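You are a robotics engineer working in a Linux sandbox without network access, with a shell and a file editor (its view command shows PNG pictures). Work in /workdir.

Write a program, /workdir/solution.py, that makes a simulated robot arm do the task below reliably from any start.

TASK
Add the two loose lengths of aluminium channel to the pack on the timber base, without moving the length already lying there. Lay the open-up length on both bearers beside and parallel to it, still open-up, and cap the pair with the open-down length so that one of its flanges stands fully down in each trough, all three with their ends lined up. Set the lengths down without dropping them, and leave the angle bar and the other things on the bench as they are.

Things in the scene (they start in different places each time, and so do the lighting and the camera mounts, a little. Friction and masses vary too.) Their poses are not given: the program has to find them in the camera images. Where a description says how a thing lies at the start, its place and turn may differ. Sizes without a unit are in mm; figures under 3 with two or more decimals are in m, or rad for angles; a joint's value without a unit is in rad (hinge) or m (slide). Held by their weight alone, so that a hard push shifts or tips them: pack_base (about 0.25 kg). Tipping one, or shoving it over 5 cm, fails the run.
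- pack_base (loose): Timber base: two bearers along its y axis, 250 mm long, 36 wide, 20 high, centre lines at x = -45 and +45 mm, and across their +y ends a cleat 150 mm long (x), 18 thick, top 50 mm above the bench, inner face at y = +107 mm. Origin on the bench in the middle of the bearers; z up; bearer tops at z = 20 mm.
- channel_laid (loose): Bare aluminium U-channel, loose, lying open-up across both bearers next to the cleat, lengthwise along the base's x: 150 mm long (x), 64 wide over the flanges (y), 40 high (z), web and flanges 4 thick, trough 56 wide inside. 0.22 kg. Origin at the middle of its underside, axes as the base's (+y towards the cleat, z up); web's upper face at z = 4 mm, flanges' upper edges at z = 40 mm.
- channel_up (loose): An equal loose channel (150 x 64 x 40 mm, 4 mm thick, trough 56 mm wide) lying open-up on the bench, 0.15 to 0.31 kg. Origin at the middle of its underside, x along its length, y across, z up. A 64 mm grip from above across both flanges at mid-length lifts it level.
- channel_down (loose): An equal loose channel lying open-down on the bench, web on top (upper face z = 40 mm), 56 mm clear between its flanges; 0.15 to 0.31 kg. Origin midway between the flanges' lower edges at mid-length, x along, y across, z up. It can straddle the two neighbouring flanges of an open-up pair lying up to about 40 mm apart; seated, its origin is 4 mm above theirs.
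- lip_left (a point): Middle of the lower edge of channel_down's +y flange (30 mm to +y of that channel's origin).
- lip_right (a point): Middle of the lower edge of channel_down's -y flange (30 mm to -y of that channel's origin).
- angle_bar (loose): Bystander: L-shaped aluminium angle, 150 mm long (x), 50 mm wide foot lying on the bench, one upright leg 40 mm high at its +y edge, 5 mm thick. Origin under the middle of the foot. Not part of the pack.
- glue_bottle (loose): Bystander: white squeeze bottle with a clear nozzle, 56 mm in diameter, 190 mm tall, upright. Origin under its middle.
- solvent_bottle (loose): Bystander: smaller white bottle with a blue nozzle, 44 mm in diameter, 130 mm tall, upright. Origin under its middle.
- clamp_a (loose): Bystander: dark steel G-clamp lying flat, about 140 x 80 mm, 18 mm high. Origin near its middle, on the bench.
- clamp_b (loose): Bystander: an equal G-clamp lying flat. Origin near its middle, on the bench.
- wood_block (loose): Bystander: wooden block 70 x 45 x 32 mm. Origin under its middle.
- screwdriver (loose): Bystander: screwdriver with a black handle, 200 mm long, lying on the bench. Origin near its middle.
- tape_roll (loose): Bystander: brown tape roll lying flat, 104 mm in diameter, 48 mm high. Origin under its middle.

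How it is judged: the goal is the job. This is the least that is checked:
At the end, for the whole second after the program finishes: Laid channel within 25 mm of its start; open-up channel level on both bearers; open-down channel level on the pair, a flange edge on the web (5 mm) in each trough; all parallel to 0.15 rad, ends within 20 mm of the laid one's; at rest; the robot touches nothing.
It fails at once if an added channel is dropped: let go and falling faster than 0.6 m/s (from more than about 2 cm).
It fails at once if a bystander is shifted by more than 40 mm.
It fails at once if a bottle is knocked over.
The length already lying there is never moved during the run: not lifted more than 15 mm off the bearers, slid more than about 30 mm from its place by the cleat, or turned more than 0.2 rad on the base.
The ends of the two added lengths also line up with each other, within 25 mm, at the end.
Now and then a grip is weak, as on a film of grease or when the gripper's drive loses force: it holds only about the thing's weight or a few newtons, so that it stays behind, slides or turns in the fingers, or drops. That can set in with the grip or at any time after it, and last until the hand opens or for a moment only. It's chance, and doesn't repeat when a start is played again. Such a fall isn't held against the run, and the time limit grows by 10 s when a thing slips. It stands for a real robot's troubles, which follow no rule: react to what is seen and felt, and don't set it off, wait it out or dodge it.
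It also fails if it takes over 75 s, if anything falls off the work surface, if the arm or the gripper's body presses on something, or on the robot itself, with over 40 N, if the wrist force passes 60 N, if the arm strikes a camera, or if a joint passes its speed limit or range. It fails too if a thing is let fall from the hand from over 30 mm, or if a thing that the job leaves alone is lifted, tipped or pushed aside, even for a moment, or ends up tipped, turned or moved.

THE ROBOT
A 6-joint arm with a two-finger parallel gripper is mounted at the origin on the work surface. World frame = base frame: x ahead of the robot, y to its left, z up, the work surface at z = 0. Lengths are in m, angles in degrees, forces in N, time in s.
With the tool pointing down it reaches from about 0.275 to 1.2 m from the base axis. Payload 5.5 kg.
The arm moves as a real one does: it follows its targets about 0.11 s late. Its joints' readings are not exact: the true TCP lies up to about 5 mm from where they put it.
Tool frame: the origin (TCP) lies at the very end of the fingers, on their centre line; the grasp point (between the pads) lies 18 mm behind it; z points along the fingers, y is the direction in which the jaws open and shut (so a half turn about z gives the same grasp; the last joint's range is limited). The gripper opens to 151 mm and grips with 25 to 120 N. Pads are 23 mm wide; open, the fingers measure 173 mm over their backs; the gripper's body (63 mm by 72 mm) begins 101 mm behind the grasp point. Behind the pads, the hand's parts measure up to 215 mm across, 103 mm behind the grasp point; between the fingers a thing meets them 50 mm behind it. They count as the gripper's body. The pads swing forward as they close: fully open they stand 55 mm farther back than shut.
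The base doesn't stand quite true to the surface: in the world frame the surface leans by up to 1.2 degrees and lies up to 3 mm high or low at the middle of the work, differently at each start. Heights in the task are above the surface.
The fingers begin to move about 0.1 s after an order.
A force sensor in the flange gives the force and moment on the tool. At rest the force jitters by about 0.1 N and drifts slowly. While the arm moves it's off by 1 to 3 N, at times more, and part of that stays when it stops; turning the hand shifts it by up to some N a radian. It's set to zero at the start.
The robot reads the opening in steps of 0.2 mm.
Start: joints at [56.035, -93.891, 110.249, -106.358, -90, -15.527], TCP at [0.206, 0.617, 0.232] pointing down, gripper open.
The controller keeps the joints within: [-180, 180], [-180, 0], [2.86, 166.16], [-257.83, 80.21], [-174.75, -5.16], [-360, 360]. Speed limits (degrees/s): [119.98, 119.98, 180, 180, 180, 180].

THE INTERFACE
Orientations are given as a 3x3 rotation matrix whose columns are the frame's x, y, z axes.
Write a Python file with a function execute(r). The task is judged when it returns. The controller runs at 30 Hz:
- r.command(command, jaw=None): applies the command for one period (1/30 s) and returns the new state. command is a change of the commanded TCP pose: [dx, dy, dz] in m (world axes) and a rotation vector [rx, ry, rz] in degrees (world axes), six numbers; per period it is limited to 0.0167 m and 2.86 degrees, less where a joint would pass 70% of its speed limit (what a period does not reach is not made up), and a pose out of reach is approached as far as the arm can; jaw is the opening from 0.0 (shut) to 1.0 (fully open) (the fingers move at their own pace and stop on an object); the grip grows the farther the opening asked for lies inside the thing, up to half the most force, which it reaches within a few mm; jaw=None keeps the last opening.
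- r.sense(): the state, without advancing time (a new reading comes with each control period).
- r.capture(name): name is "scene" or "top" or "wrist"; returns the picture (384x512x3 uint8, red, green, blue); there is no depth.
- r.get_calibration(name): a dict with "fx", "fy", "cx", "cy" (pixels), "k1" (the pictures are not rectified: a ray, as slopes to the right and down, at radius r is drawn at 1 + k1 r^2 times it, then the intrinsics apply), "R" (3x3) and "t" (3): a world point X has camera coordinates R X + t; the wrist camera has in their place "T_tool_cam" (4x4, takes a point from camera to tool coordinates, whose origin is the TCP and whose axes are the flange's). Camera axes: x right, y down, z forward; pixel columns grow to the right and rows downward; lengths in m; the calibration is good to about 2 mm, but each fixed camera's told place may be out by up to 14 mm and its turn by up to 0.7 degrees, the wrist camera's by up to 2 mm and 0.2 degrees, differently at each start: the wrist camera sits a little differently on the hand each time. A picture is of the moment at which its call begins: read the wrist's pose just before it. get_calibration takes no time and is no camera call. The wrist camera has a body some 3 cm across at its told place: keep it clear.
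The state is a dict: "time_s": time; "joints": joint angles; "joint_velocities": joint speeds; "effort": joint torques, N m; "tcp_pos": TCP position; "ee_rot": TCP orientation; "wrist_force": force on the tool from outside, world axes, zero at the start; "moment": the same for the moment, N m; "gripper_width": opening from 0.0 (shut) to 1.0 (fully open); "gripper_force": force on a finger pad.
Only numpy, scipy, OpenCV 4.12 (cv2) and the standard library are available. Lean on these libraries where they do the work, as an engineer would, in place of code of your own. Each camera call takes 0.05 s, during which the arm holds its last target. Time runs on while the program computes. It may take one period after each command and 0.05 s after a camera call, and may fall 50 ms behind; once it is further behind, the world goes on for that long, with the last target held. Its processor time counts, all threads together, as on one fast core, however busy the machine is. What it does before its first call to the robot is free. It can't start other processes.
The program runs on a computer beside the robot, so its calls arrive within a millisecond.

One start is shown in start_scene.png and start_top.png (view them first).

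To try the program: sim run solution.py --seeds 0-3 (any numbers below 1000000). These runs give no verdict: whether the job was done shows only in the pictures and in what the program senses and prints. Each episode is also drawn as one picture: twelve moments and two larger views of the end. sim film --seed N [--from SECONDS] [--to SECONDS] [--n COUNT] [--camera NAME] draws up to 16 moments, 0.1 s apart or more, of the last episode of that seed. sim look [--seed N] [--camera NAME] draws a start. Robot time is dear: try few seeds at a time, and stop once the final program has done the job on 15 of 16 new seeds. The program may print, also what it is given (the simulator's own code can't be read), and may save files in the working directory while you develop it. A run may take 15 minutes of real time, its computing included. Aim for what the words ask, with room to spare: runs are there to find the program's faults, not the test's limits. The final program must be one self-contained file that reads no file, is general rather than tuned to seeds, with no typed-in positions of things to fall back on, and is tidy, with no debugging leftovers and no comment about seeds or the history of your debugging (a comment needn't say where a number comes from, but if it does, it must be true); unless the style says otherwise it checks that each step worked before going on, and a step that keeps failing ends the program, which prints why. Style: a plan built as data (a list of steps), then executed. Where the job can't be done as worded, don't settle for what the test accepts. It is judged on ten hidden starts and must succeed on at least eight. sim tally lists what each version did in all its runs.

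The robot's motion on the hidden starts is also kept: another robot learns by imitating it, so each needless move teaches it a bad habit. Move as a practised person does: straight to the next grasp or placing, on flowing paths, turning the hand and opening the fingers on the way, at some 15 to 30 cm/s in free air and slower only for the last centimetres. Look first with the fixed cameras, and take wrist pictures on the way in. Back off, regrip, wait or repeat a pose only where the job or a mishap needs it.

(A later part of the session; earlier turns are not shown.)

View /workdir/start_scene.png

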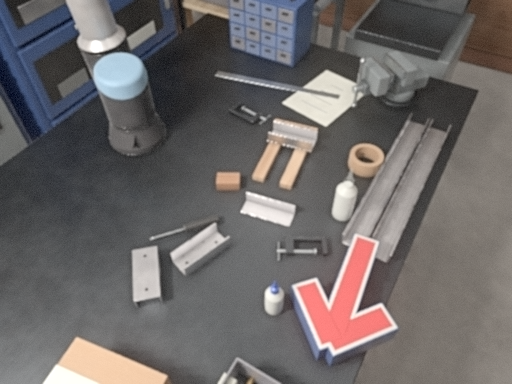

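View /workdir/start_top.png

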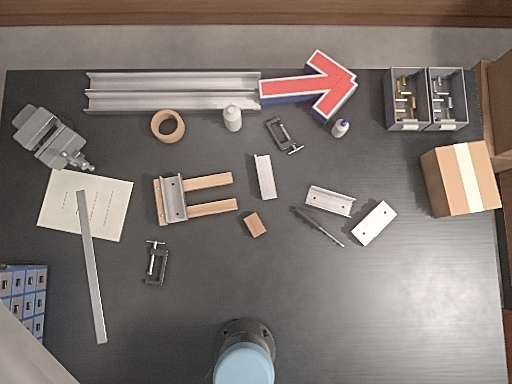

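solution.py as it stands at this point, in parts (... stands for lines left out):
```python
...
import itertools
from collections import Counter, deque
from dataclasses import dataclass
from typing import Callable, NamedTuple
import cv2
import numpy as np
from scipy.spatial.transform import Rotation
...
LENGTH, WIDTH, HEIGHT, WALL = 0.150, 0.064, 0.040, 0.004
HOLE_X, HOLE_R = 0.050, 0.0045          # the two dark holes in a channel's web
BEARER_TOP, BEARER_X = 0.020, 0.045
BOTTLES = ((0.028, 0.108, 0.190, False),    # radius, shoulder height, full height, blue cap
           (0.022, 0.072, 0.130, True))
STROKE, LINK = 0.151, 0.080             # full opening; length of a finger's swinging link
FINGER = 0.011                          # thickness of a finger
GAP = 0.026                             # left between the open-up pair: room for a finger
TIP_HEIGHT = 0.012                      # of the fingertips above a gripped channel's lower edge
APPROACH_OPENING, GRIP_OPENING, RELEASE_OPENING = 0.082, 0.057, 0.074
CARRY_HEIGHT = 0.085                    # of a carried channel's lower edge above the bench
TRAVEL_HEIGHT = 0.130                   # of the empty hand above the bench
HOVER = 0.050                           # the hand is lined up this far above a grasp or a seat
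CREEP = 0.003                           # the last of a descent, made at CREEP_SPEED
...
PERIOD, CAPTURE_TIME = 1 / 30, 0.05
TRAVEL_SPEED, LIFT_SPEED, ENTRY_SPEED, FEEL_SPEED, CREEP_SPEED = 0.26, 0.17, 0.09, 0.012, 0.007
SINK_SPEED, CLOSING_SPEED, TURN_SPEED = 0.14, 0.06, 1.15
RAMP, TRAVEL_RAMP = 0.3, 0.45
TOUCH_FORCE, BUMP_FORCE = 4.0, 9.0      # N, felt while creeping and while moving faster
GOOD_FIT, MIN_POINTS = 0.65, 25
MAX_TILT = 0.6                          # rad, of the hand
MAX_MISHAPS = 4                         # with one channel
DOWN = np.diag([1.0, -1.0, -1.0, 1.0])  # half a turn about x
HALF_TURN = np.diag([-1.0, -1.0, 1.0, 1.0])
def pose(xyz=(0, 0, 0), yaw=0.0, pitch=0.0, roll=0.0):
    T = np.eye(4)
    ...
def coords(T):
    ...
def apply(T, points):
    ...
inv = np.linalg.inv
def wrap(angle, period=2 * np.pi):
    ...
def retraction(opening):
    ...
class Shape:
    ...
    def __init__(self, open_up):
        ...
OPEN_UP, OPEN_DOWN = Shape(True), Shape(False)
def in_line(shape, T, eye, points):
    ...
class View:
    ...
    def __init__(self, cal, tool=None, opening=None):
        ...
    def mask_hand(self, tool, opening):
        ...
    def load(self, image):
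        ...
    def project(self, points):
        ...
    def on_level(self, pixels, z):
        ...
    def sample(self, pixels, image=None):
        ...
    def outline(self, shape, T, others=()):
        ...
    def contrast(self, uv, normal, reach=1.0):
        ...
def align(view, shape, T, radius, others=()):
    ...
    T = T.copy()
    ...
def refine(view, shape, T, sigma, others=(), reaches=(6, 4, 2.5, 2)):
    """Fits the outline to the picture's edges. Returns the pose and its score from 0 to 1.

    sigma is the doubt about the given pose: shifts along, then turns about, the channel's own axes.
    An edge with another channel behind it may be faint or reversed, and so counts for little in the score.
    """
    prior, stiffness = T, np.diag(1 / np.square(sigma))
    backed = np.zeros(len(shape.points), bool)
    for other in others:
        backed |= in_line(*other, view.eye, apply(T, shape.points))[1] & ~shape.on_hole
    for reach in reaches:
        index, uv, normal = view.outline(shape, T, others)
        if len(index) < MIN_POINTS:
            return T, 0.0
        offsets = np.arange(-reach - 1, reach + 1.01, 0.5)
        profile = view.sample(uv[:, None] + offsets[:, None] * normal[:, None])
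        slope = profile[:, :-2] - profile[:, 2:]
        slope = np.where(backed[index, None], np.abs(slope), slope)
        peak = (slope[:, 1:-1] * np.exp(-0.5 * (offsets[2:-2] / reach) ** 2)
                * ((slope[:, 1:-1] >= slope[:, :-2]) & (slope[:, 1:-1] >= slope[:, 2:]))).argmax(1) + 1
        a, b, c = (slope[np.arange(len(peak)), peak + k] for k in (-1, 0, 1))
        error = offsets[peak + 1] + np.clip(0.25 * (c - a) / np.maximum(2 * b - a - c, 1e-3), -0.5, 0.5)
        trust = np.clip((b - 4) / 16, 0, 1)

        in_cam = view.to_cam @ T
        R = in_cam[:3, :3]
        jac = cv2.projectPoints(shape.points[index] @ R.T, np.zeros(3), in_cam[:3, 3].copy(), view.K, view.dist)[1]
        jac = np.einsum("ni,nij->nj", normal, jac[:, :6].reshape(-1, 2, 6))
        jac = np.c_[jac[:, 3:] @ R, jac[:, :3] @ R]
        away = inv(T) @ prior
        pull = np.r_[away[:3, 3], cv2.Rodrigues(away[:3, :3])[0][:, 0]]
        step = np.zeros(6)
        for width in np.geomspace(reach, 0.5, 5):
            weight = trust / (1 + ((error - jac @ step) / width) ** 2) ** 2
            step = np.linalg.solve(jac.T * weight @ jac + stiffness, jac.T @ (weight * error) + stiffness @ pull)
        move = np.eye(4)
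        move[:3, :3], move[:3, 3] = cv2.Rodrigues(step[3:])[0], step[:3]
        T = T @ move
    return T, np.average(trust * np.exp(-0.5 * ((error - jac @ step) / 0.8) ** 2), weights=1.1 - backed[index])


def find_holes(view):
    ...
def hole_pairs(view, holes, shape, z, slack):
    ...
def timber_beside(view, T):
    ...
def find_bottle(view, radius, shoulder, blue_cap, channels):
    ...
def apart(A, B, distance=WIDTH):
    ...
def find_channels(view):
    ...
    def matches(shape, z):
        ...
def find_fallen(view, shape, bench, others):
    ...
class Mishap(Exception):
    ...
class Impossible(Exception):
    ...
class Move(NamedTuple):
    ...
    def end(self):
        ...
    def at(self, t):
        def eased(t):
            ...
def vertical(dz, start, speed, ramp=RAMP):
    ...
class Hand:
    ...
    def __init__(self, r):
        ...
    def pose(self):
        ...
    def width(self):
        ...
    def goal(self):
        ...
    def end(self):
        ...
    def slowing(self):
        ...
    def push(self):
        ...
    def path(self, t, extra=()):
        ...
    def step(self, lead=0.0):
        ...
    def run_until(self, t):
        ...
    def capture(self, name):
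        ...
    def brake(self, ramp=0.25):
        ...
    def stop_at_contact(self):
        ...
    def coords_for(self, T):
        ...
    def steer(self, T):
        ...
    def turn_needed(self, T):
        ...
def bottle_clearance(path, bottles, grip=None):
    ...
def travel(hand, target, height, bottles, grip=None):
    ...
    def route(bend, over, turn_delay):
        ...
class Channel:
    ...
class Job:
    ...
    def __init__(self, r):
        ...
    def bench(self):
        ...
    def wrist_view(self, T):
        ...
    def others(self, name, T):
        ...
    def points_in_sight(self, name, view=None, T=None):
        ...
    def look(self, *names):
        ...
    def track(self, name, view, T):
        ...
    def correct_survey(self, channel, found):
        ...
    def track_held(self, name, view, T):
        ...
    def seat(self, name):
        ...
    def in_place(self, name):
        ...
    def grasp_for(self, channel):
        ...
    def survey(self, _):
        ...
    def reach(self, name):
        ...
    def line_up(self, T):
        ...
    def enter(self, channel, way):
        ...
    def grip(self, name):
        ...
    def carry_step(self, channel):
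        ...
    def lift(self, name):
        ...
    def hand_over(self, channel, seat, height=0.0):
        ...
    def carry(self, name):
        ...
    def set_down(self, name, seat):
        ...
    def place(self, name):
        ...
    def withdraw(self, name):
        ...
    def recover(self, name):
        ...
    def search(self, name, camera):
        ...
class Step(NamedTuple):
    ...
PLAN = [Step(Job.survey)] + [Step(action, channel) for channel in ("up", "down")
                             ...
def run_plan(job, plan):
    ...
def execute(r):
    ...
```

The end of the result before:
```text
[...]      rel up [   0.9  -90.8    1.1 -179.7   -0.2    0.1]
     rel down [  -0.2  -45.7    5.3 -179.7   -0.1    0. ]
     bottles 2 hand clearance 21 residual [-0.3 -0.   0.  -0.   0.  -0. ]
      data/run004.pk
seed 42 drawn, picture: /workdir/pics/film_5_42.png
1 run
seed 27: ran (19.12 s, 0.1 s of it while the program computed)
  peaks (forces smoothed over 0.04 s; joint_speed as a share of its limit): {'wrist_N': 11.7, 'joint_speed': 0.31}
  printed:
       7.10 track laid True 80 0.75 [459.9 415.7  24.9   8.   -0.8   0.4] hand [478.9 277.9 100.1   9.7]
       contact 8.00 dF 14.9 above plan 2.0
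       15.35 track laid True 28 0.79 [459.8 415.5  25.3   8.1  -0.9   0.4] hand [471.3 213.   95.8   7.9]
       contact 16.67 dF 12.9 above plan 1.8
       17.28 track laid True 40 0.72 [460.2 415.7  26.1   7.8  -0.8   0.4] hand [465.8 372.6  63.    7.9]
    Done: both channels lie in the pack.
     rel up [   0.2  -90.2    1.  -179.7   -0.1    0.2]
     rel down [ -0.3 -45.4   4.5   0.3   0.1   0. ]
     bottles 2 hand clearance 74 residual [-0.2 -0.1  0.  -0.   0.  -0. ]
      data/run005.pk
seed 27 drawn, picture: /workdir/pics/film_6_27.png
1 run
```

```bash
cd /workdir; python3 show.py 2; cat > lg.py <<'E'
import pickle,sys,numpy as np
D=pickle.load(open(f'data/run{int(sys.argv[1]):03d}.pk','rb'))
for c,j,s,C in D['log']:
    if float(sys.argv[2])<s['time_s']<float(sys.argv[3]): print('%.3f cmd z %.1f z %.1f jaw %.1f w %.1f gf %.1f'%(s['time_s'],C[2,3]*1e3,s['tcp_pos'][2]*1e3,j*151,s['gripper_width']*151,s['gripper_force']),np.round(s['wrist_force'],1),np.round(s['moment'],2))
print()
E
python3 lg.py 2 4.2 5.5; python3 lg.py 2 18.8 19.4; python3 lg.py 2 21.3 21.95; python3 lg.py 5 7.6 8.3; python3 lg.py 3 15.4 16.1
```

View /workdir/m.png

```text
4.225 cmd z 7.2 z 11.8 jaw 80.0 w 82.1 gf 0.0 [0.4 0.2 0.3] [-0.   -0.02  0.  ]
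4.258 cmd z 6.7 z 10.0 jaw 78.0 w 82.1 gf 0.0 [-0.1  0.1  0.1] [ 0.02 -0.02  0.  ]
4.292 cmd z 6.6 z 8.6 jaw 76.0 w 82.1 gf 0.0 [-0.1 -0.   0. ] [ 0.02 -0.02  0.01]
4.325 cmd z 6.6 z 7.6 jaw 74.0 w 80.3 gf 0.0 [-0.2 -0.3  0.5] [ 0.03 -0.01 -0.01]
4.358 cmd z 6.6 z 7.1 jaw 72.0 w 78.3 gf 0.0 [-0.2 -0.4  0.4] [ 0.02 -0.02 -0.  ]
4.392 cmd z 6.6 z 6.8 jaw 70.0 w 76.3 gf 0.0 [ 0.2 -0.2  0.4] [ 0.01 -0.02 -0.02]
4.425 cmd z 6.6 z 6.6 jaw 68.0 w 74.4 gf 0.0 [ 0.4 -0.1  0.3] [ 0.01 -0.   -0.  ]
4.458 cmd z 6.6 z 6.6 jaw 66.0 w 72.4 gf 0.0 [ 0.2 -0.1  0.7] [ 0.01 -0.03 -0.  ]
4.492 cmd z 6.6 z 6.6 jaw 64.0 w 70.4 gf 0.0 [ 0.2 -0.2  0.8] [ 0.01 -0.02  0.  ]
4.525 cmd z 6.6 z 6.5 jaw 62.0 w 68.4 gf 0.0 [ 0.  -0.1  0.6] [ 0.   -0.01 -0.  ]
4.558 cmd z 6.6 z 6.6 jaw 60.0 w 66.4 gf 0.4 [1.7 1.1 1.3] [ 0.34 -0.49  0.  ]
4.592 cmd z 6.6 z 6.6 jaw 58.0 w 64.2 gf 0.3 [0.5 0.  1. ] [ 0.09 -0.18 -0.02]
4.625 cmd z 6.6 z 6.9 jaw 57.0 w 63.1 gf 42.0 [0.3 0.6 5.9] [ 0.39  0.19 -0.02]
4.658 cmd z 6.6 z 7.1 jaw 57.0 w 62.6 gf 65.3 [1.  1.  9.9] [ 0.32 -0.03  0.  ]
4.692 cmd z 7.1 z 7.1 jaw 57.0 w 62.6 gf 65.0 [0.6 0.4 6.3] [ 0.24  0.07 -0.01]
4.725 cmd z 8.2 z 7.1 jaw 57.0 w 62.6 gf 64.6 [ 1.2 -0.8  2.8] [-0.12 -0.31 -0.01]
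4.758 cmd z 10.1 z 7.2 jaw 57.0 w 62.6 gf 64.5 [ 0.3 -0.2 -2.4] [-0.02 -0.04  0.  ]
4.792 cmd z 12.9 z 7.6 jaw 57.0 w 62.6 gf 64.6 [ 0.6  0.3 -3. ] [ 0.01 -0.16  0.01]
4.825 cmd z 16.7 z 8.7 jaw 57.0 w 62.6 gf 64.6 [ 0.1 -0.1 -3.5] [ 0.02 -0.   -0.01]
4.858 cmd z 21.3 z 10.6 jaw 57.0 w 63.3 gf 33.5 [ 0.2 -0.4 -2.8] [0.03 0.03 0.01]
4.892 cmd z 26.5 z 13.4 jaw 57.0 w 63.7 gf 17.3 [ 0.2 -0.8 -3.3] [0.01 0.01 0.01]
4.925 cmd z 32.1 z 17.0 jaw 57.0 w 63.7 gf 13.5 [ 0.7 -0.6 -2.8] [ 0.01  0.01 -0.02]
4.958 cmd z 37.8 z 21.4 jaw 57.0 w 63.7 gf 10.7 [-1.4 -0.3 -2.2] [ 0.02 -0.1  -0.01]
4.992 cmd z 43.4 z 26.4 jaw 57.0 w 63.7 gf 8.7 [-0.7 -0.2 -0.8] [ 0.03 -0.04 -0.01]
5.025 cmd z 53.4 z 31.8 jaw 57.0 w 63.7 gf 6.4 [ 0.  -0.5 -1. ] [-0.05 -0.05  0.  ]
5.108 cmd z 63.3 z 46.6 jaw 57.0 w 57.1 gf 0.0 [ 0.7 -0.9  3.4] [-0.05 -0.17 -0.  ]
5.142 cmd z 68.9 z 51.4 jaw 57.0 w 57.1 gf 0.0 [-0.4 -1.3 -1.3] [-0.02 -0.05  0.01]
5.175 cmd z 74.5 z 56.6 jaw 57.0 w 57.1 gf 0.0 [-1.1  0.2 -1. ] [ 0.03  0.03 -0.01]
5.208 cmd z 79.8 z 62.4 jaw 74.0 w 57.1 gf 0.0 [0.1 0.9 0. ] [ 0.01  0.01 -0.  ]
5.242 cmd z 84.6 z 68.2 jaw 74.0 w 57.1 gf 0.0 [-0.1  0.4  0.6] [ 0.02 -0.   -0.  ]
5.275 cmd z 88.6 z 73.8 jaw 74.0 w 57.1 gf 0.0 [ 0.2 -0.1  1.6] [ 0.01 -0.    0.  ]
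5.308 cmd z 91.5 z 79.0 jaw 74.0 w 60.9 gf 0.0 [ 0.2 -0.5  1.4] [ 0.01  0.   -0.01]
5.342 cmd z 93.4 z 83.6 jaw 74.0 w 65.9 gf 0.0 [0.4 0.  0.3] [ 0.    0.   -0.01]
5.375 cmd z 94.4 z 87.5 jaw 74.0 w 71.3 gf 0.0 [1.2 0.1 1.2] [-0.   -0.    0.01]
5.408 cmd z 94.6 z 90.4 jaw 74.0 w 73.7 gf 0.0 [0.6 0.4 1.3] [-0.02 -0.03  0.  ]
5.442 cmd z 94.7 z 92.5 jaw 74.0 w 73.9 gf 0.0 [ 0.9 -0.3  0.8] [-0.01 -0.01 -0.01]
5.475 cmd z 94.7 z 93.7 jaw 74.0 w 73.9 gf 0.0 [ 0.6 -0.5  0.6] [-0.01 -0.02 -0.  ]

18.833 cmd z 4.2 z 8.2 jaw 78.0 w 82.1 gf 0.0 [ 1.1 -0.1 -0.4] [-0.01 -0.   -0.01]
18.867 cmd z 3.9 z 6.5 jaw 76.0 w 82.1 gf 0.0 [ 1.1 -0.1 -0.8] [-0.    0.01 -0.01]
18.900 cmd z 3.8 z 5.4 jaw 74.0 w 80.3 gf 0.0 [ 0.9  0.2 -0.5] [-0.    0.01 -0.01]
18.933 cmd z 3.8 z 4.6 jaw 72.0 w 78.3 gf 0.0 [ 0.5 -0.1 -0.1] [-0.01  0.01 -0.01]
18.967 cmd z 3.8 z 4.2 jaw 70.0 w 76.3 gf 0.0 [ 0.2 -0.2 -0.2] [-0.01  0.01 -0.02]
19.000 cmd z 3.8 z 3.9 jaw 68.0 w 74.4 gf 0.0 [0.5 0.  0.2] [-0.    0.01 -0.02]
19.033 cmd z 3.8 z 3.8 jaw 66.0 w 72.4 gf 0.0 [ 0.7 -0.2  0.3] [-0.01  0.02 -0.02]
19.067 cmd z 3.8 z 3.8 jaw 64.0 w 70.4 gf 0.0 [ 0.6 -0.2  0.6] [-0.01 -0.01 -0.02]
19.100 cmd z 3.8 z 3.8 jaw 62.0 w 68.4 gf 0.0 [ 0.4 -0.3  0.6] [-0.01  0.   -0.01]
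19.133 cmd z 3.8 z 3.8 jaw 60.0 w 66.2 gf 0.0 [ 0.6 -0.2  0.6] [-0.01  0.01 -0.01]
19.167 cmd z 3.8 z 3.9 jaw 58.0 w 64.4 gf 1.9 [-0.3 -1.3  2.5] [-0.27  0.19 -0.02]
19.200 cmd z 3.8 z 4.2 jaw 57.0 w 63.1 gf 42.6 [ 1.7 -0.   4.2] [ 0.11 -0.1  -0.01]
19.233 cmd z 3.9 z 4.4 jaw 57.0 w 62.6 gf 64.5 [0.9 0.8 8.4] [ 0.19  0.07 -0.02]
19.267 cmd z 4.3 z 4.4 jaw 57.0 w 62.6 gf 64.3 [0.6 0.4 7. ] [ 0.05  0.17 -0.01]
19.300 cmd z 5.4 z 4.4 jaw 57.0 w 62.6 gf 64.0 [ 1.6 -0.3  2.8] [-0.09 -0.29  0.01]
19.333 cmd z 7.3 z 4.5 jaw 57.0 w 62.6 gf 64.5 [ 0.5 -0.7 -1.7] [-0.    0.02 -0.01]
19.367 cmd z 10.2 z 4.9 jaw 57.0 w 62.6 gf 64.7 [ 0.3 -0.3 -2.8] [ 0.03  0.12 -0.01]

21.317 cmd z 50.0 z 59.0 jaw 57.0 w 62.6 gf 65.2 [ 0.8 -0.3 -2.3] [ 0.02  0.1  -0.02]
21.350 cmd z 47.0 z 56.0 jaw 57.0 w 62.6 gf 65.2 [ 0.7 -0.4 -2.3] [ 0.02  0.08 -0.01]
21.383 cmd z 44.0 z 53.0 jaw 57.0 w 62.6 gf 65.2 [ 1.8  0.3 -2.1] [ 0.01  0.08 -0.02]
21.417 cmd z 41.1 z 50.0 jaw 57.0 w 62.6 gf 65.2 [ 1.4  0.3 -2. ] [ 0.01  0.09 -0.02]
21.450 cmd z 38.4 z 47.0 jaw 57.0 w 62.6 gf 65.2 [ 1.5  0.2 -2.3] [-0.01  0.08 -0.01]
21.483 cmd z 36.0 z 44.1 jaw 57.0 w 62.6 gf 65.2 [ 1.3  0.3 -2.3] [-0.    0.08 -0.01]
21.517 cmd z 34.0 z 41.2 jaw 57.0 w 62.6 gf 65.2 [ 1.4  0.4 -2.2] [ 0.01  0.07 -0.01]
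21.550 cmd z 32.6 z 38.6 jaw 57.0 w 62.6 gf 65.2 [ 1.   0.  -2.3] [ 0.01  0.1  -0.01]
21.583 cmd z 31.5 z 36.3 jaw 57.0 w 62.6 gf 65.2 [ 0.8  0.3 -2.3] [ 0.02  0.1  -0.02]
21.617 cmd z 30.9 z 34.5 jaw 57.0 w 62.6 gf 65.9 [-1.7  0.7  6.1] [-0.03  0.05 -0.02]
21.650 cmd z 30.5 z 33.3 jaw 57.0 w 62.6 gf 66.3 [-1.9  0.4 10.4] [ 0.02 -0.21 -0.  ]
21.683 cmd z 33.6 z 32.5 jaw 74.0 w 62.6 gf 66.4 [-1.  -0.  10.4] [-0.01 -0.26 -0.02]
21.717 cmd z 33.6 z 32.3 jaw 74.0 w 62.6 gf 66.4 [-1.7 -0.   8.9] [ 0.04 -0.24  0.01]
21.750 cmd z 33.6 z 32.8 jaw 74.0 w 62.6 gf 66.2 [ 1.2 -0.4  7. ] [ 0.03 -0.94 -0.  ]
21.783 cmd z 33.6 z 33.3 jaw 74.0 w 66.4 gf 0.0 [ 0.7 -0.3  0.9] [ 0.    0.04 -0.01]
21.817 cmd z 33.6 z 33.4 jaw 74.0 w 71.7 gf 0.0 [ 0.4 -0.1  0.5] [ 0.    0.05 -0.  ]
21.850 cmd z 33.7 z 33.5 jaw 74.0 w 73.7 gf 0.0 [ 0.6 -0.   0.6] [ 0.01  0.03 -0.  ]
21.883 cmd z 34.1 z 33.6 jaw 74.0 w 73.9 gf 0.0 [0.7 0.1 0.3] [ 0.02  0.02 -0.03]
21.917 cmd z 35.2 z 33.7 jaw 74.0 w 73.9 gf 0.0 [ 0.9  0.  -0. ] [ 0.01  0.01 -0.01]

7.633 cmd z 45.4 z 54.4 jaw 57.0 w 62.6 gf 64.7 [-2.4 -2.2 -3.2] [-0.12  0.15 -0.02]
7.667 cmd z 42.5 z 51.4 jaw 57.0 w 62.6 gf 64.7 [-3.2 -2.1 -2.2] [-0.11  0.14 -0.01]
7.700 cmd z 39.9 z 48.4 jaw 57.0 w 62.6 gf 64.7 [-3.6 -2.6 -2.5] [-0.13  0.12 -0.02]
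7.733 cmd z 37.7 z 45.5 jaw 57.0 w 62.6 gf 64.7 [-3.9 -2.5 -2.8] [-0.11  0.14 -0.02]
7.767 cmd z 35.9 z 42.7 jaw 57.0 w 62.6 gf 64.7 [-3.7 -2.6 -2.7] [-0.11  0.14 -0.01]
7.800 cmd z 34.6 z 40.3 jaw 57.0 w 62.6 gf 64.7 [-3.8 -3.1 -2.3] [-0.12  0.14 -0.01]
7.833 cmd z 33.7 z 38.1 jaw 57.0 w 62.6 gf 64.7 [-3.2 -2.3 -2.9] [-0.13  0.14 -0.01]
7.867 cmd z 33.2 z 36.3 jaw 57.0 w 62.6 gf 64.7 [-2.7 -2.6 -2.6] [-0.14  0.14 -0.03]
7.900 cmd z 32.9 z 34.9 jaw 57.0 w 62.6 gf 64.7 [-3.1 -2.2 -2.7] [-0.12  0.13 -0.02]
7.933 cmd z 32.6 z 33.9 jaw 57.0 w 62.6 gf 64.7 [-3.4 -2.5 -2.5] [-0.12  0.14 -0.02]
7.967 cmd z 32.4 z 33.2 jaw 57.0 w 62.6 gf 64.7 [-3.5 -2.4 -2.5] [-0.14  0.14 -0.02]
8.000 cmd z 32.2 z 32.8 jaw 57.0 w 62.6 gf 66.2 [-8.4 -4.  12.3] [-1.    1.65 -0.03]
8.033 cmd z 33.1 z 32.8 jaw 74.0 w 62.6 gf 66.1 [-6.3 -3.1 11.2] [-0.78  1.2  -0.05]
8.067 cmd z 33.1 z 32.9 jaw 74.0 w 62.6 gf 65.4 [-5.2 -3.   6.1] [-0.56  0.81 -0.06]
8.100 cmd z 33.1 z 33.0 jaw 74.0 w 62.6 gf 64.8 [-2.9 -2.3 -0.7] [-0.14 -0.   -0.01]
8.133 cmd z 33.1 z 33.0 jaw 74.0 w 66.4 gf 0.0 [-3.7 -2.3  0.1] [-0.13  0.22 -0.02]
8.167 cmd z 33.1 z 33.0 jaw 74.0 w 71.7 gf 0.0 [-3.4 -2.5  0.5] [-0.14  0.17 -0.02]
8.200 cmd z 33.2 z 33.1 jaw 74.0 w 73.7 gf 0.0 [-3.6 -2.3  0.2] [-0.12  0.14 -0.03]
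8.233 cmd z 33.6 z 33.1 jaw 74.0 w 73.9 gf 0.0 [-3.6 -2.4  0.1] [-0.13  0.15 -0.01]
8.267 cmd z 34.7 z 33.2 jaw 74.0 w 73.9 gf 0.0 [-3.3 -2.4 -0. ] [-0.12  0.14 -0.01]

15.433 cmd z 42.2 z 51.3 jaw 57.0 w 62.6 gf 64.5 [ 1.6  1.2 -1.6] [ 0.06 -0.03  0.06]
15.467 cmd z 39.2 z 48.3 jaw 57.0 w 62.6 gf 64.5 [ 0.9  1.6 -1.5] [ 0.05 -0.03  0.05]
15.500 cmd z 36.4 z 45.2 jaw 57.0 w 62.6 gf 64.5 [ 1.7  1.5 -1.7] [ 0.06 -0.03  0.04]
15.533 cmd z 33.8 z 42.3 jaw 57.0 w 62.6 gf 64.5 [ 1.5  1.3 -1.9] [ 0.08 -0.03  0.06]
15.567 cmd z 31.6 z 39.4 jaw 57.0 w 62.6 gf 64.5 [ 1.1  2.  -1.9] [ 0.07 -0.04  0.06]
15.600 cmd z 29.9 z 36.6 jaw 57.0 w 62.6 gf 64.5 [ 0.9  1.4 -1.6] [ 0.07 -0.04  0.07]
15.633 cmd z 28.6 z 34.1 jaw 57.0 w 62.6 gf 64.5 [ 0.9  0.9 -2.4] [ 0.06 -0.02  0.06]
15.667 cmd z 27.8 z 32.0 jaw 57.0 w 62.6 gf 64.5 [ 0.5  1.2 -2.5] [ 0.06 -0.04  0.06]
15.700 cmd z 27.3 z 30.3 jaw 57.0 w 62.6 gf 64.5 [ 0.8  1.2 -2.6] [ 0.07 -0.04  0.07]
15.733 cmd z 27.0 z 29.0 jaw 57.0 w 62.6 gf 64.5 [ 0.7  1.5 -2.1] [ 0.07 -0.03  0.07]
15.767 cmd z 26.7 z 28.0 jaw 57.0 w 62.6 gf 64.7 [ 0.4  1.3 -0.7] [0.11 0.02 0.07]
15.800 cmd z 26.5 z 27.5 jaw 57.0 w 62.6 gf 65.2 [-0.2  1.   5.6] [0.23 0.04 0.09]
15.833 cmd z 27.8 z 27.3 jaw 74.0 w 62.6 gf 65.4 [-0.8  1.3  8.7] [0.3  0.02 0.08]
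15.867 cmd z 27.8 z 27.3 jaw 74.0 w 62.6 gf 65.4 [-0.3  1.4  7.1] [ 0.29 -0.01  0.1 ]
15.900 cmd z 27.8 z 27.6 jaw 74.0 w 62.6 gf 64.8 [1.3 1.8 3. ] [ 0.35 -0.56  0.05]
15.933 cmd z 27.8 z 27.7 jaw 74.0 w 66.4 gf 0.0 [0.4 1.3 0.1] [0.04 0.04 0.06]
15.967 cmd z 27.8 z 27.7 jaw 74.0 w 71.5 gf 0.0 [0.6 1.4 0.7] [0.06 0.02 0.05]
16.000 cmd z 27.8 z 27.7 jaw 74.0 w 73.7 gf 0.0 [0.9 1.5 0.3] [0.06 0.   0.05]
16.033 cmd z 28.3 z 27.8 jaw 74.0 w 73.9 gf 0.0 [0.8 1.5 0.4] [ 0.08 -0.03  0.05]
16.067 cmd z 29.4 z 27.9 jaw 74.0 w 73.9 gf 0.0 [0.9 1.7 0.1] [ 0.07 -0.02  0.06]
```

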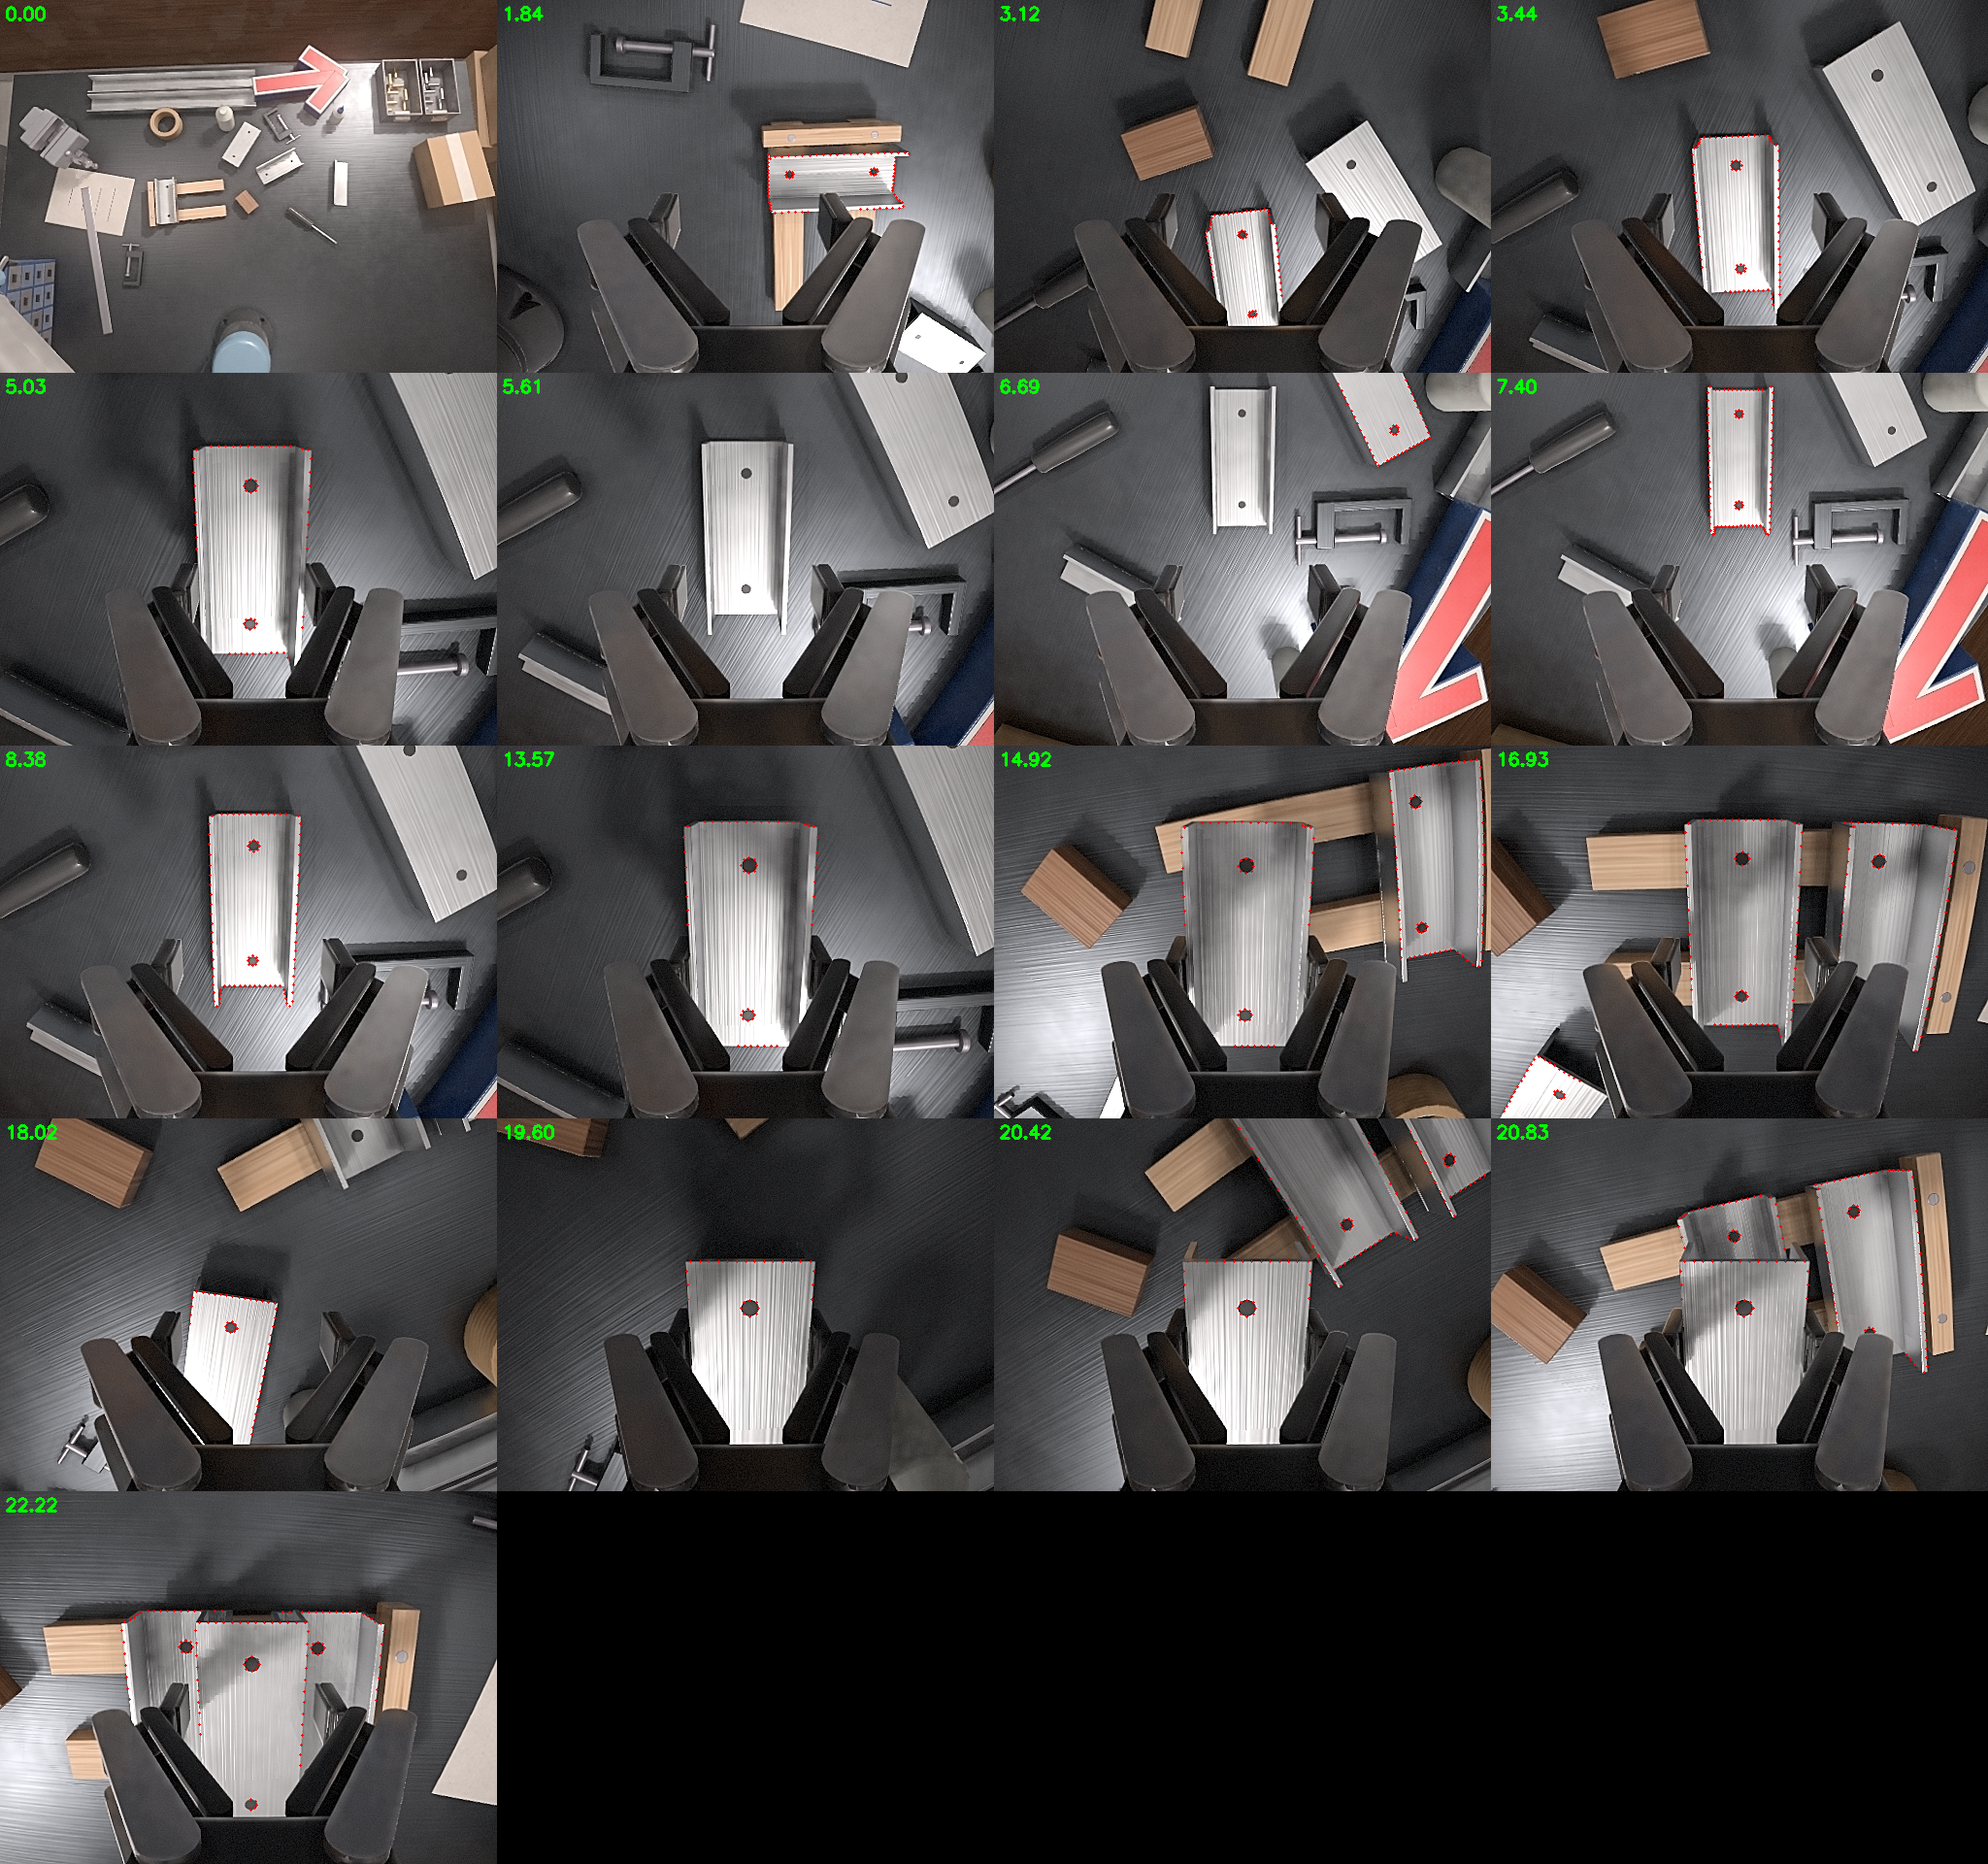

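```bash
cd /workdir; cat > t4.py <<'E'
import pickle,sys
src=open('solution.py').read()
src=src.replace("        trust = np.clip","        error = error - BIAS[0]\n        trust = np.clip").replace("    return T, np.average","    DBG[:]=[index,error-jac@step,trust,b]\n    return T, np.average")
BIAS=[0];DBG=[]
exec(src)
np.set_printoptions(precision=2,suppress=True,linewidth=170)
def runs():
  for k in map(int,sys.argv[1:]):
    D=pickle.load(open(f'data/run{k:03d}.pk','rb'))
    for n,s,im,fits in D['shots']:
        if n!='wrist': continue
        T=np.eye(4);T[:3,:3]=s['ee_rot'];T[:3,3]=s['tcp_pos']
        v=View(D['cal']['wrist'],T,s['gripper_width']*STROKE).load(im)
        F=[(OPEN_UP if u else OPEN_DOWN,P) for u,P in fits]
        for i,(sh,P) in enumerate(F): yield k,s,v,sh,P,F[:i]+F[i+1:]
A=list(runs())
for b in (0,.15,.3,.45):
    BIAS[0]=b;sc=[];res={}
    for k,s,v,sh,P,o in A:
        T,x=refine(v,sh,P,(.01,.01,.01,.05,.05,.05),o);sc.append(x)
        idx,e,tr,_=DBG
        g=np.where(sh.on_hole[idx],0,np.where(sh.along[idx,0]==1,1,np.where(sh.along[idx,2]==1,3,2)))
        for j in range(4): res.setdefault((sh is OPEN_UP,j),[]).extend(e[(g==j)&(tr>.5)&(abs(e)<1.5)])
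    print(b,np.mean(sc),{k:(round(float(np.mean(v)),2),round(float(np.std(v)),2)) for k,v in res.items() if len(v)})
BIAS[0]=.3
for k,s,v,sh,P,o in A:
    T,x=refine(v,sh,P,(.01,.01,.01,.05,.05,.05),o)
    print(k,'%.2f'%s['time_s'],sh is OPEN_UP,'held' if s['gripper_force']>5 and np.linalg.norm(P[:2,3]-s['tcp_pos'][:2])<.04 else '    ',len(DBG[0]),T[:3,3]*1e3,'normal',np.degrees(T[:2,2]),'%.2f'%x, 'trust %.2f'%DBG[2].mean())
E
python3 t4.py 2 3 5
```

```text
0 0.9145389568179565 {(True, 0): (0.24, 0.29), (True, 1): (-0.06, 0.22), (True, 2): (-0.0, 0.26), (True, 3): (0.06, 0.41), (False, 0): (0.18, 0.36), (False, 1): (-0.01, 0.24), (False, 2): (0.01, 0.21)}
0.15 0.9202864500123137 {(True, 0): (0.08, 0.31), (True, 1): (-0.08, 0.21), (True, 2): (-0.01, 0.26), (True, 3): (0.05, 0.43), (False, 0): (0.02, 0.35), (False, 1): (-0.03, 0.23), (False, 2): (0.01, 0.21)}
0.3 0.9128679647885709 {(True, 0): (-0.07, 0.36), (True, 1): (-0.09, 0.21), (True, 2): (-0.02, 0.27), (True, 3): (0.05, 0.42), (False, 0): (-0.13, 0.38), (False, 1): (-0.04, 0.23), (False, 2): (0.01, 0.22)}
0.45 0.8961689340297352 {(True, 0): (-0.23, 0.44), (True, 1): (-0.1, 0.22), (True, 2): (-0.02, 0.28), (True, 3): (0.04, 0.46), (False, 0): (-0.3, 0.44), (False, 1): (-0.05, 0.22), (False, 2): (0.01, 0.21)}
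2 1.84 True      83 [460.43 243.79  19.32] normal [-0.03  0.32] 0.90 trust 0.96
2 3.12 True      56 [ 567.3  -143.54   -0.07] normal [0.89 1.17] 0.96 trust 1.00
2 3.44 True      83 [ 566.63 -142.91   -0.89] normal [0.96 1.23] 0.89 trust 0.97
2 5.03 True held 61 [ 564.92 -142.55   -0.33] normal [0.74 1.27] 0.92 trust 0.99
2 6.69 False      44 [646.37 -13.26  -4.67] normal [1.05 0.42] 0.99 trust 1.00
2 7.40 True      92 [ 564.52 -143.56   -0.93] normal [1.08 0.62] 0.90 trust 1.00
2 8.38 True      92 [ 564.73 -142.73   -0.61] normal [0.94 1.36] 0.86 trust 0.98
2 13.57 True held 53 [ 563.23 -142.56   25.09] normal [0.83 1.26] 0.89 trust 0.98
2 14.92 True held 53 [482.83 105.41  84.41] normal [-0.41  0.11] 0.76 trust 0.88
2 14.92 True      86 [461.27 244.4   18.64] normal [0.45 0.94] 0.91 trust 0.98
2 16.93 True      56 [461.65 245.32  18.58] normal [0.55 0.72] 0.95 trust 1.00
2 16.93 True      75 [465.93 154.38  19.6 ] normal [-0.01  0.59] 0.94 trust 1.00
2 16.93 False      28 [650.96 -12.36   0.09] normal [0.29 0.65] 0.99 trust 1.00
2 18.02 False      44 [649.36 -13.09  -3.59] normal [0.48 0.41] 0.96 trust 1.00
2 19.60 False held 28 [647.82 -12.71  22.29] normal [ 0.91 -0.28] 0.93 trust 1.00
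2 20.42 False held 28 [544.14  50.11  83.02] normal [ 1.05 -0.23] 0.93 trust 1.00
2 20.42 True      26 [460.61 245.14  17.01] normal [0.89 0.39] 0.98 trust 1.00
2 20.42 True      55 [464.94 153.82  17.84] normal [1.06 0.52] 0.93 trust 0.98
2 20.83 False held 28 [486.27 145.14  82.87] normal [0.91 0.27] 0.90 trust 1.00
2 20.83 True      68 [461.6  244.85  17.71] normal [0.6 0.7] 0.91 trust 0.98
2 20.83 True held 32 [465.9  153.43  17.98] normal [0.7  0.65] 0.92 trust 0.94
2 22.22 True      31 [462.13 245.28  19.81] normal [0.12 0.13] 0.95 trust 1.00
2 22.22 True      31 [465.83 154.06  21.49] normal [0.63 1.5 ] 0.91 trust 0.95
2 22.22 False      50 [464.1  198.23  24.02] normal [-0.34  0.9 ] 0.94 trust 0.97
3 1.43 True      80 [446.6  327.63  14.31] normal [-1.13  0.4 ] 0.92 trust 0.96
3 4.18 True      64 [ 442.87 -384.2     4.62] normal [-1.33  1.32] 0.94 trust 1.00
3 6.03 True held 53 [ 442.54 -382.65   29.26] normal [-1.17  1.27] 0.91 trust 1.00
3 8.55 True held 53 [455.87 186.55  81.75] normal [-1.1   0.23] 0.92 trust 1.00
3 8.55 True      69 [445.85 330.65  14.03] normal [-0.9   0.89] 0.82 trust 0.90
3 10.27 True      57 [445.59 332.    12.78] normal [-0.58  0.76] 0.91 trust 0.96
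3 10.27 True      74 [458.19 240.85  15.38] normal [-1.5   0.61] 0.93 trust 1.00
3 11.45 False      60 [599.8  -56.22   3.65] normal [-0.4   0.32] 0.98 trust 1.00
3 11.77 False      69 [599.36 -56.31   2.53] normal [-0.72  0.51] 0.97 trust 1.00
3 13.35 False held 44 [598.39 -55.24  27.3 ] normal [-0.89  0.32] 0.95 trust 1.00
3 14.47 False held 44 [517.95 133.39  77.97] normal [-1.11  0.62] 0.95 trust 1.00
3 14.47 True      58 [457.43 241.35  14.45] normal [-1.01  1.26] 0.93 trust 0.99
3 14.92 False held 44 [471.66 241.08  76.88] normal [-0.9   0.59] 0.95 trust 1.00
3 14.92 True      54 [445.67 332.21  12.06] normal [-0.89  0.89] 0.97 trust 1.00
3 16.37 True      41 [445.52 330.89  15.95] normal [-0.73  0.23] 0.92 trust 0.98
3 16.37 True      36 [458.14 240.42  15.75] normal [-0.9   0.82] 0.93 trust 1.00
3 16.37 False      66 [452.62 286.77  18.7 ] normal [-1.79  0.87] 0.84 trust 0.97
5 1.08 True      82 [465.03 416.    25.82] normal [-1.8 -1.2] 0.95 trust 1.00
5 3.07 True      50 [ 508.41 -153.49    0.61] normal [-0.83 -0.14] 0.97 trust 1.00
5 3.42 True      76 [ 507.25 -152.77    0.69] normal [-0.68 -0.33] 0.97 trust 1.00
5 5.00 True held 54 [ 507.71 -153.82   25.37] normal [-0.7  -0.35] 0.96 trust 1.00
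5 7.05 True held 54 [479.01 276.24  93.05] normal [-0.8  -0.64] 0.93 trust 0.98
5 7.05 True      81 [459.55 416.14  23.55] normal [-0.8  -0.13] 0.74 trust 0.79
5 8.57 True      58 [459.64 416.36  24.08] normal [-1.06 -0.46] 0.87 trust 0.91
5 8.57 True      75 [472.36 326.24  25.27] normal [-0.65 -0.24] 0.85 trust 0.94
5 10.95 False      51 [ 489.7  -316.19    1.21] normal [-0.05 -1.28] 0.96 trust 1.00
5 11.30 False      69 [ 489.12 -316.97   -1.46] normal [-0.14 -0.56] 0.97 trust 1.00
5 12.88 False held 44 [ 489.05 -318.44   23.54] normal [ 0.04 -0.22] 0.94 trust 1.00
5 15.30 False held 44 [471.23 211.21  89.08] normal [-0.45 -0.42] 0.91 trust 1.00
5 15.30 True      29 [460.14 415.2   25.95] normal [-0.66 -0.4 ] 0.78 trust 0.79
5 15.30 True      74 [471.9  326.29  24.03] normal [-0.56  0.23] 0.88 trust 0.94
5 15.72 False held 44 [466.96 318.92  88.43] normal [-0.31 -0.4 ] 0.92 trust 1.00
5 15.72 True      62 [459.8  416.22  23.48] normal [-0.96 -0.39] 0.83 trust 0.89
5 17.23 True      39 [459.95 415.55  25.4 ] normal [-0.15 -0.08] 0.74 trust 0.80
5 17.23 True      42 [472.67 326.58  27.27] normal [-1.02  0.43] 0.91 trust 0.94
5 17.23 False      66 [465.26 370.55  28.84] normal [ 0.04 -0.45] 0.86 trust 0.94
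```

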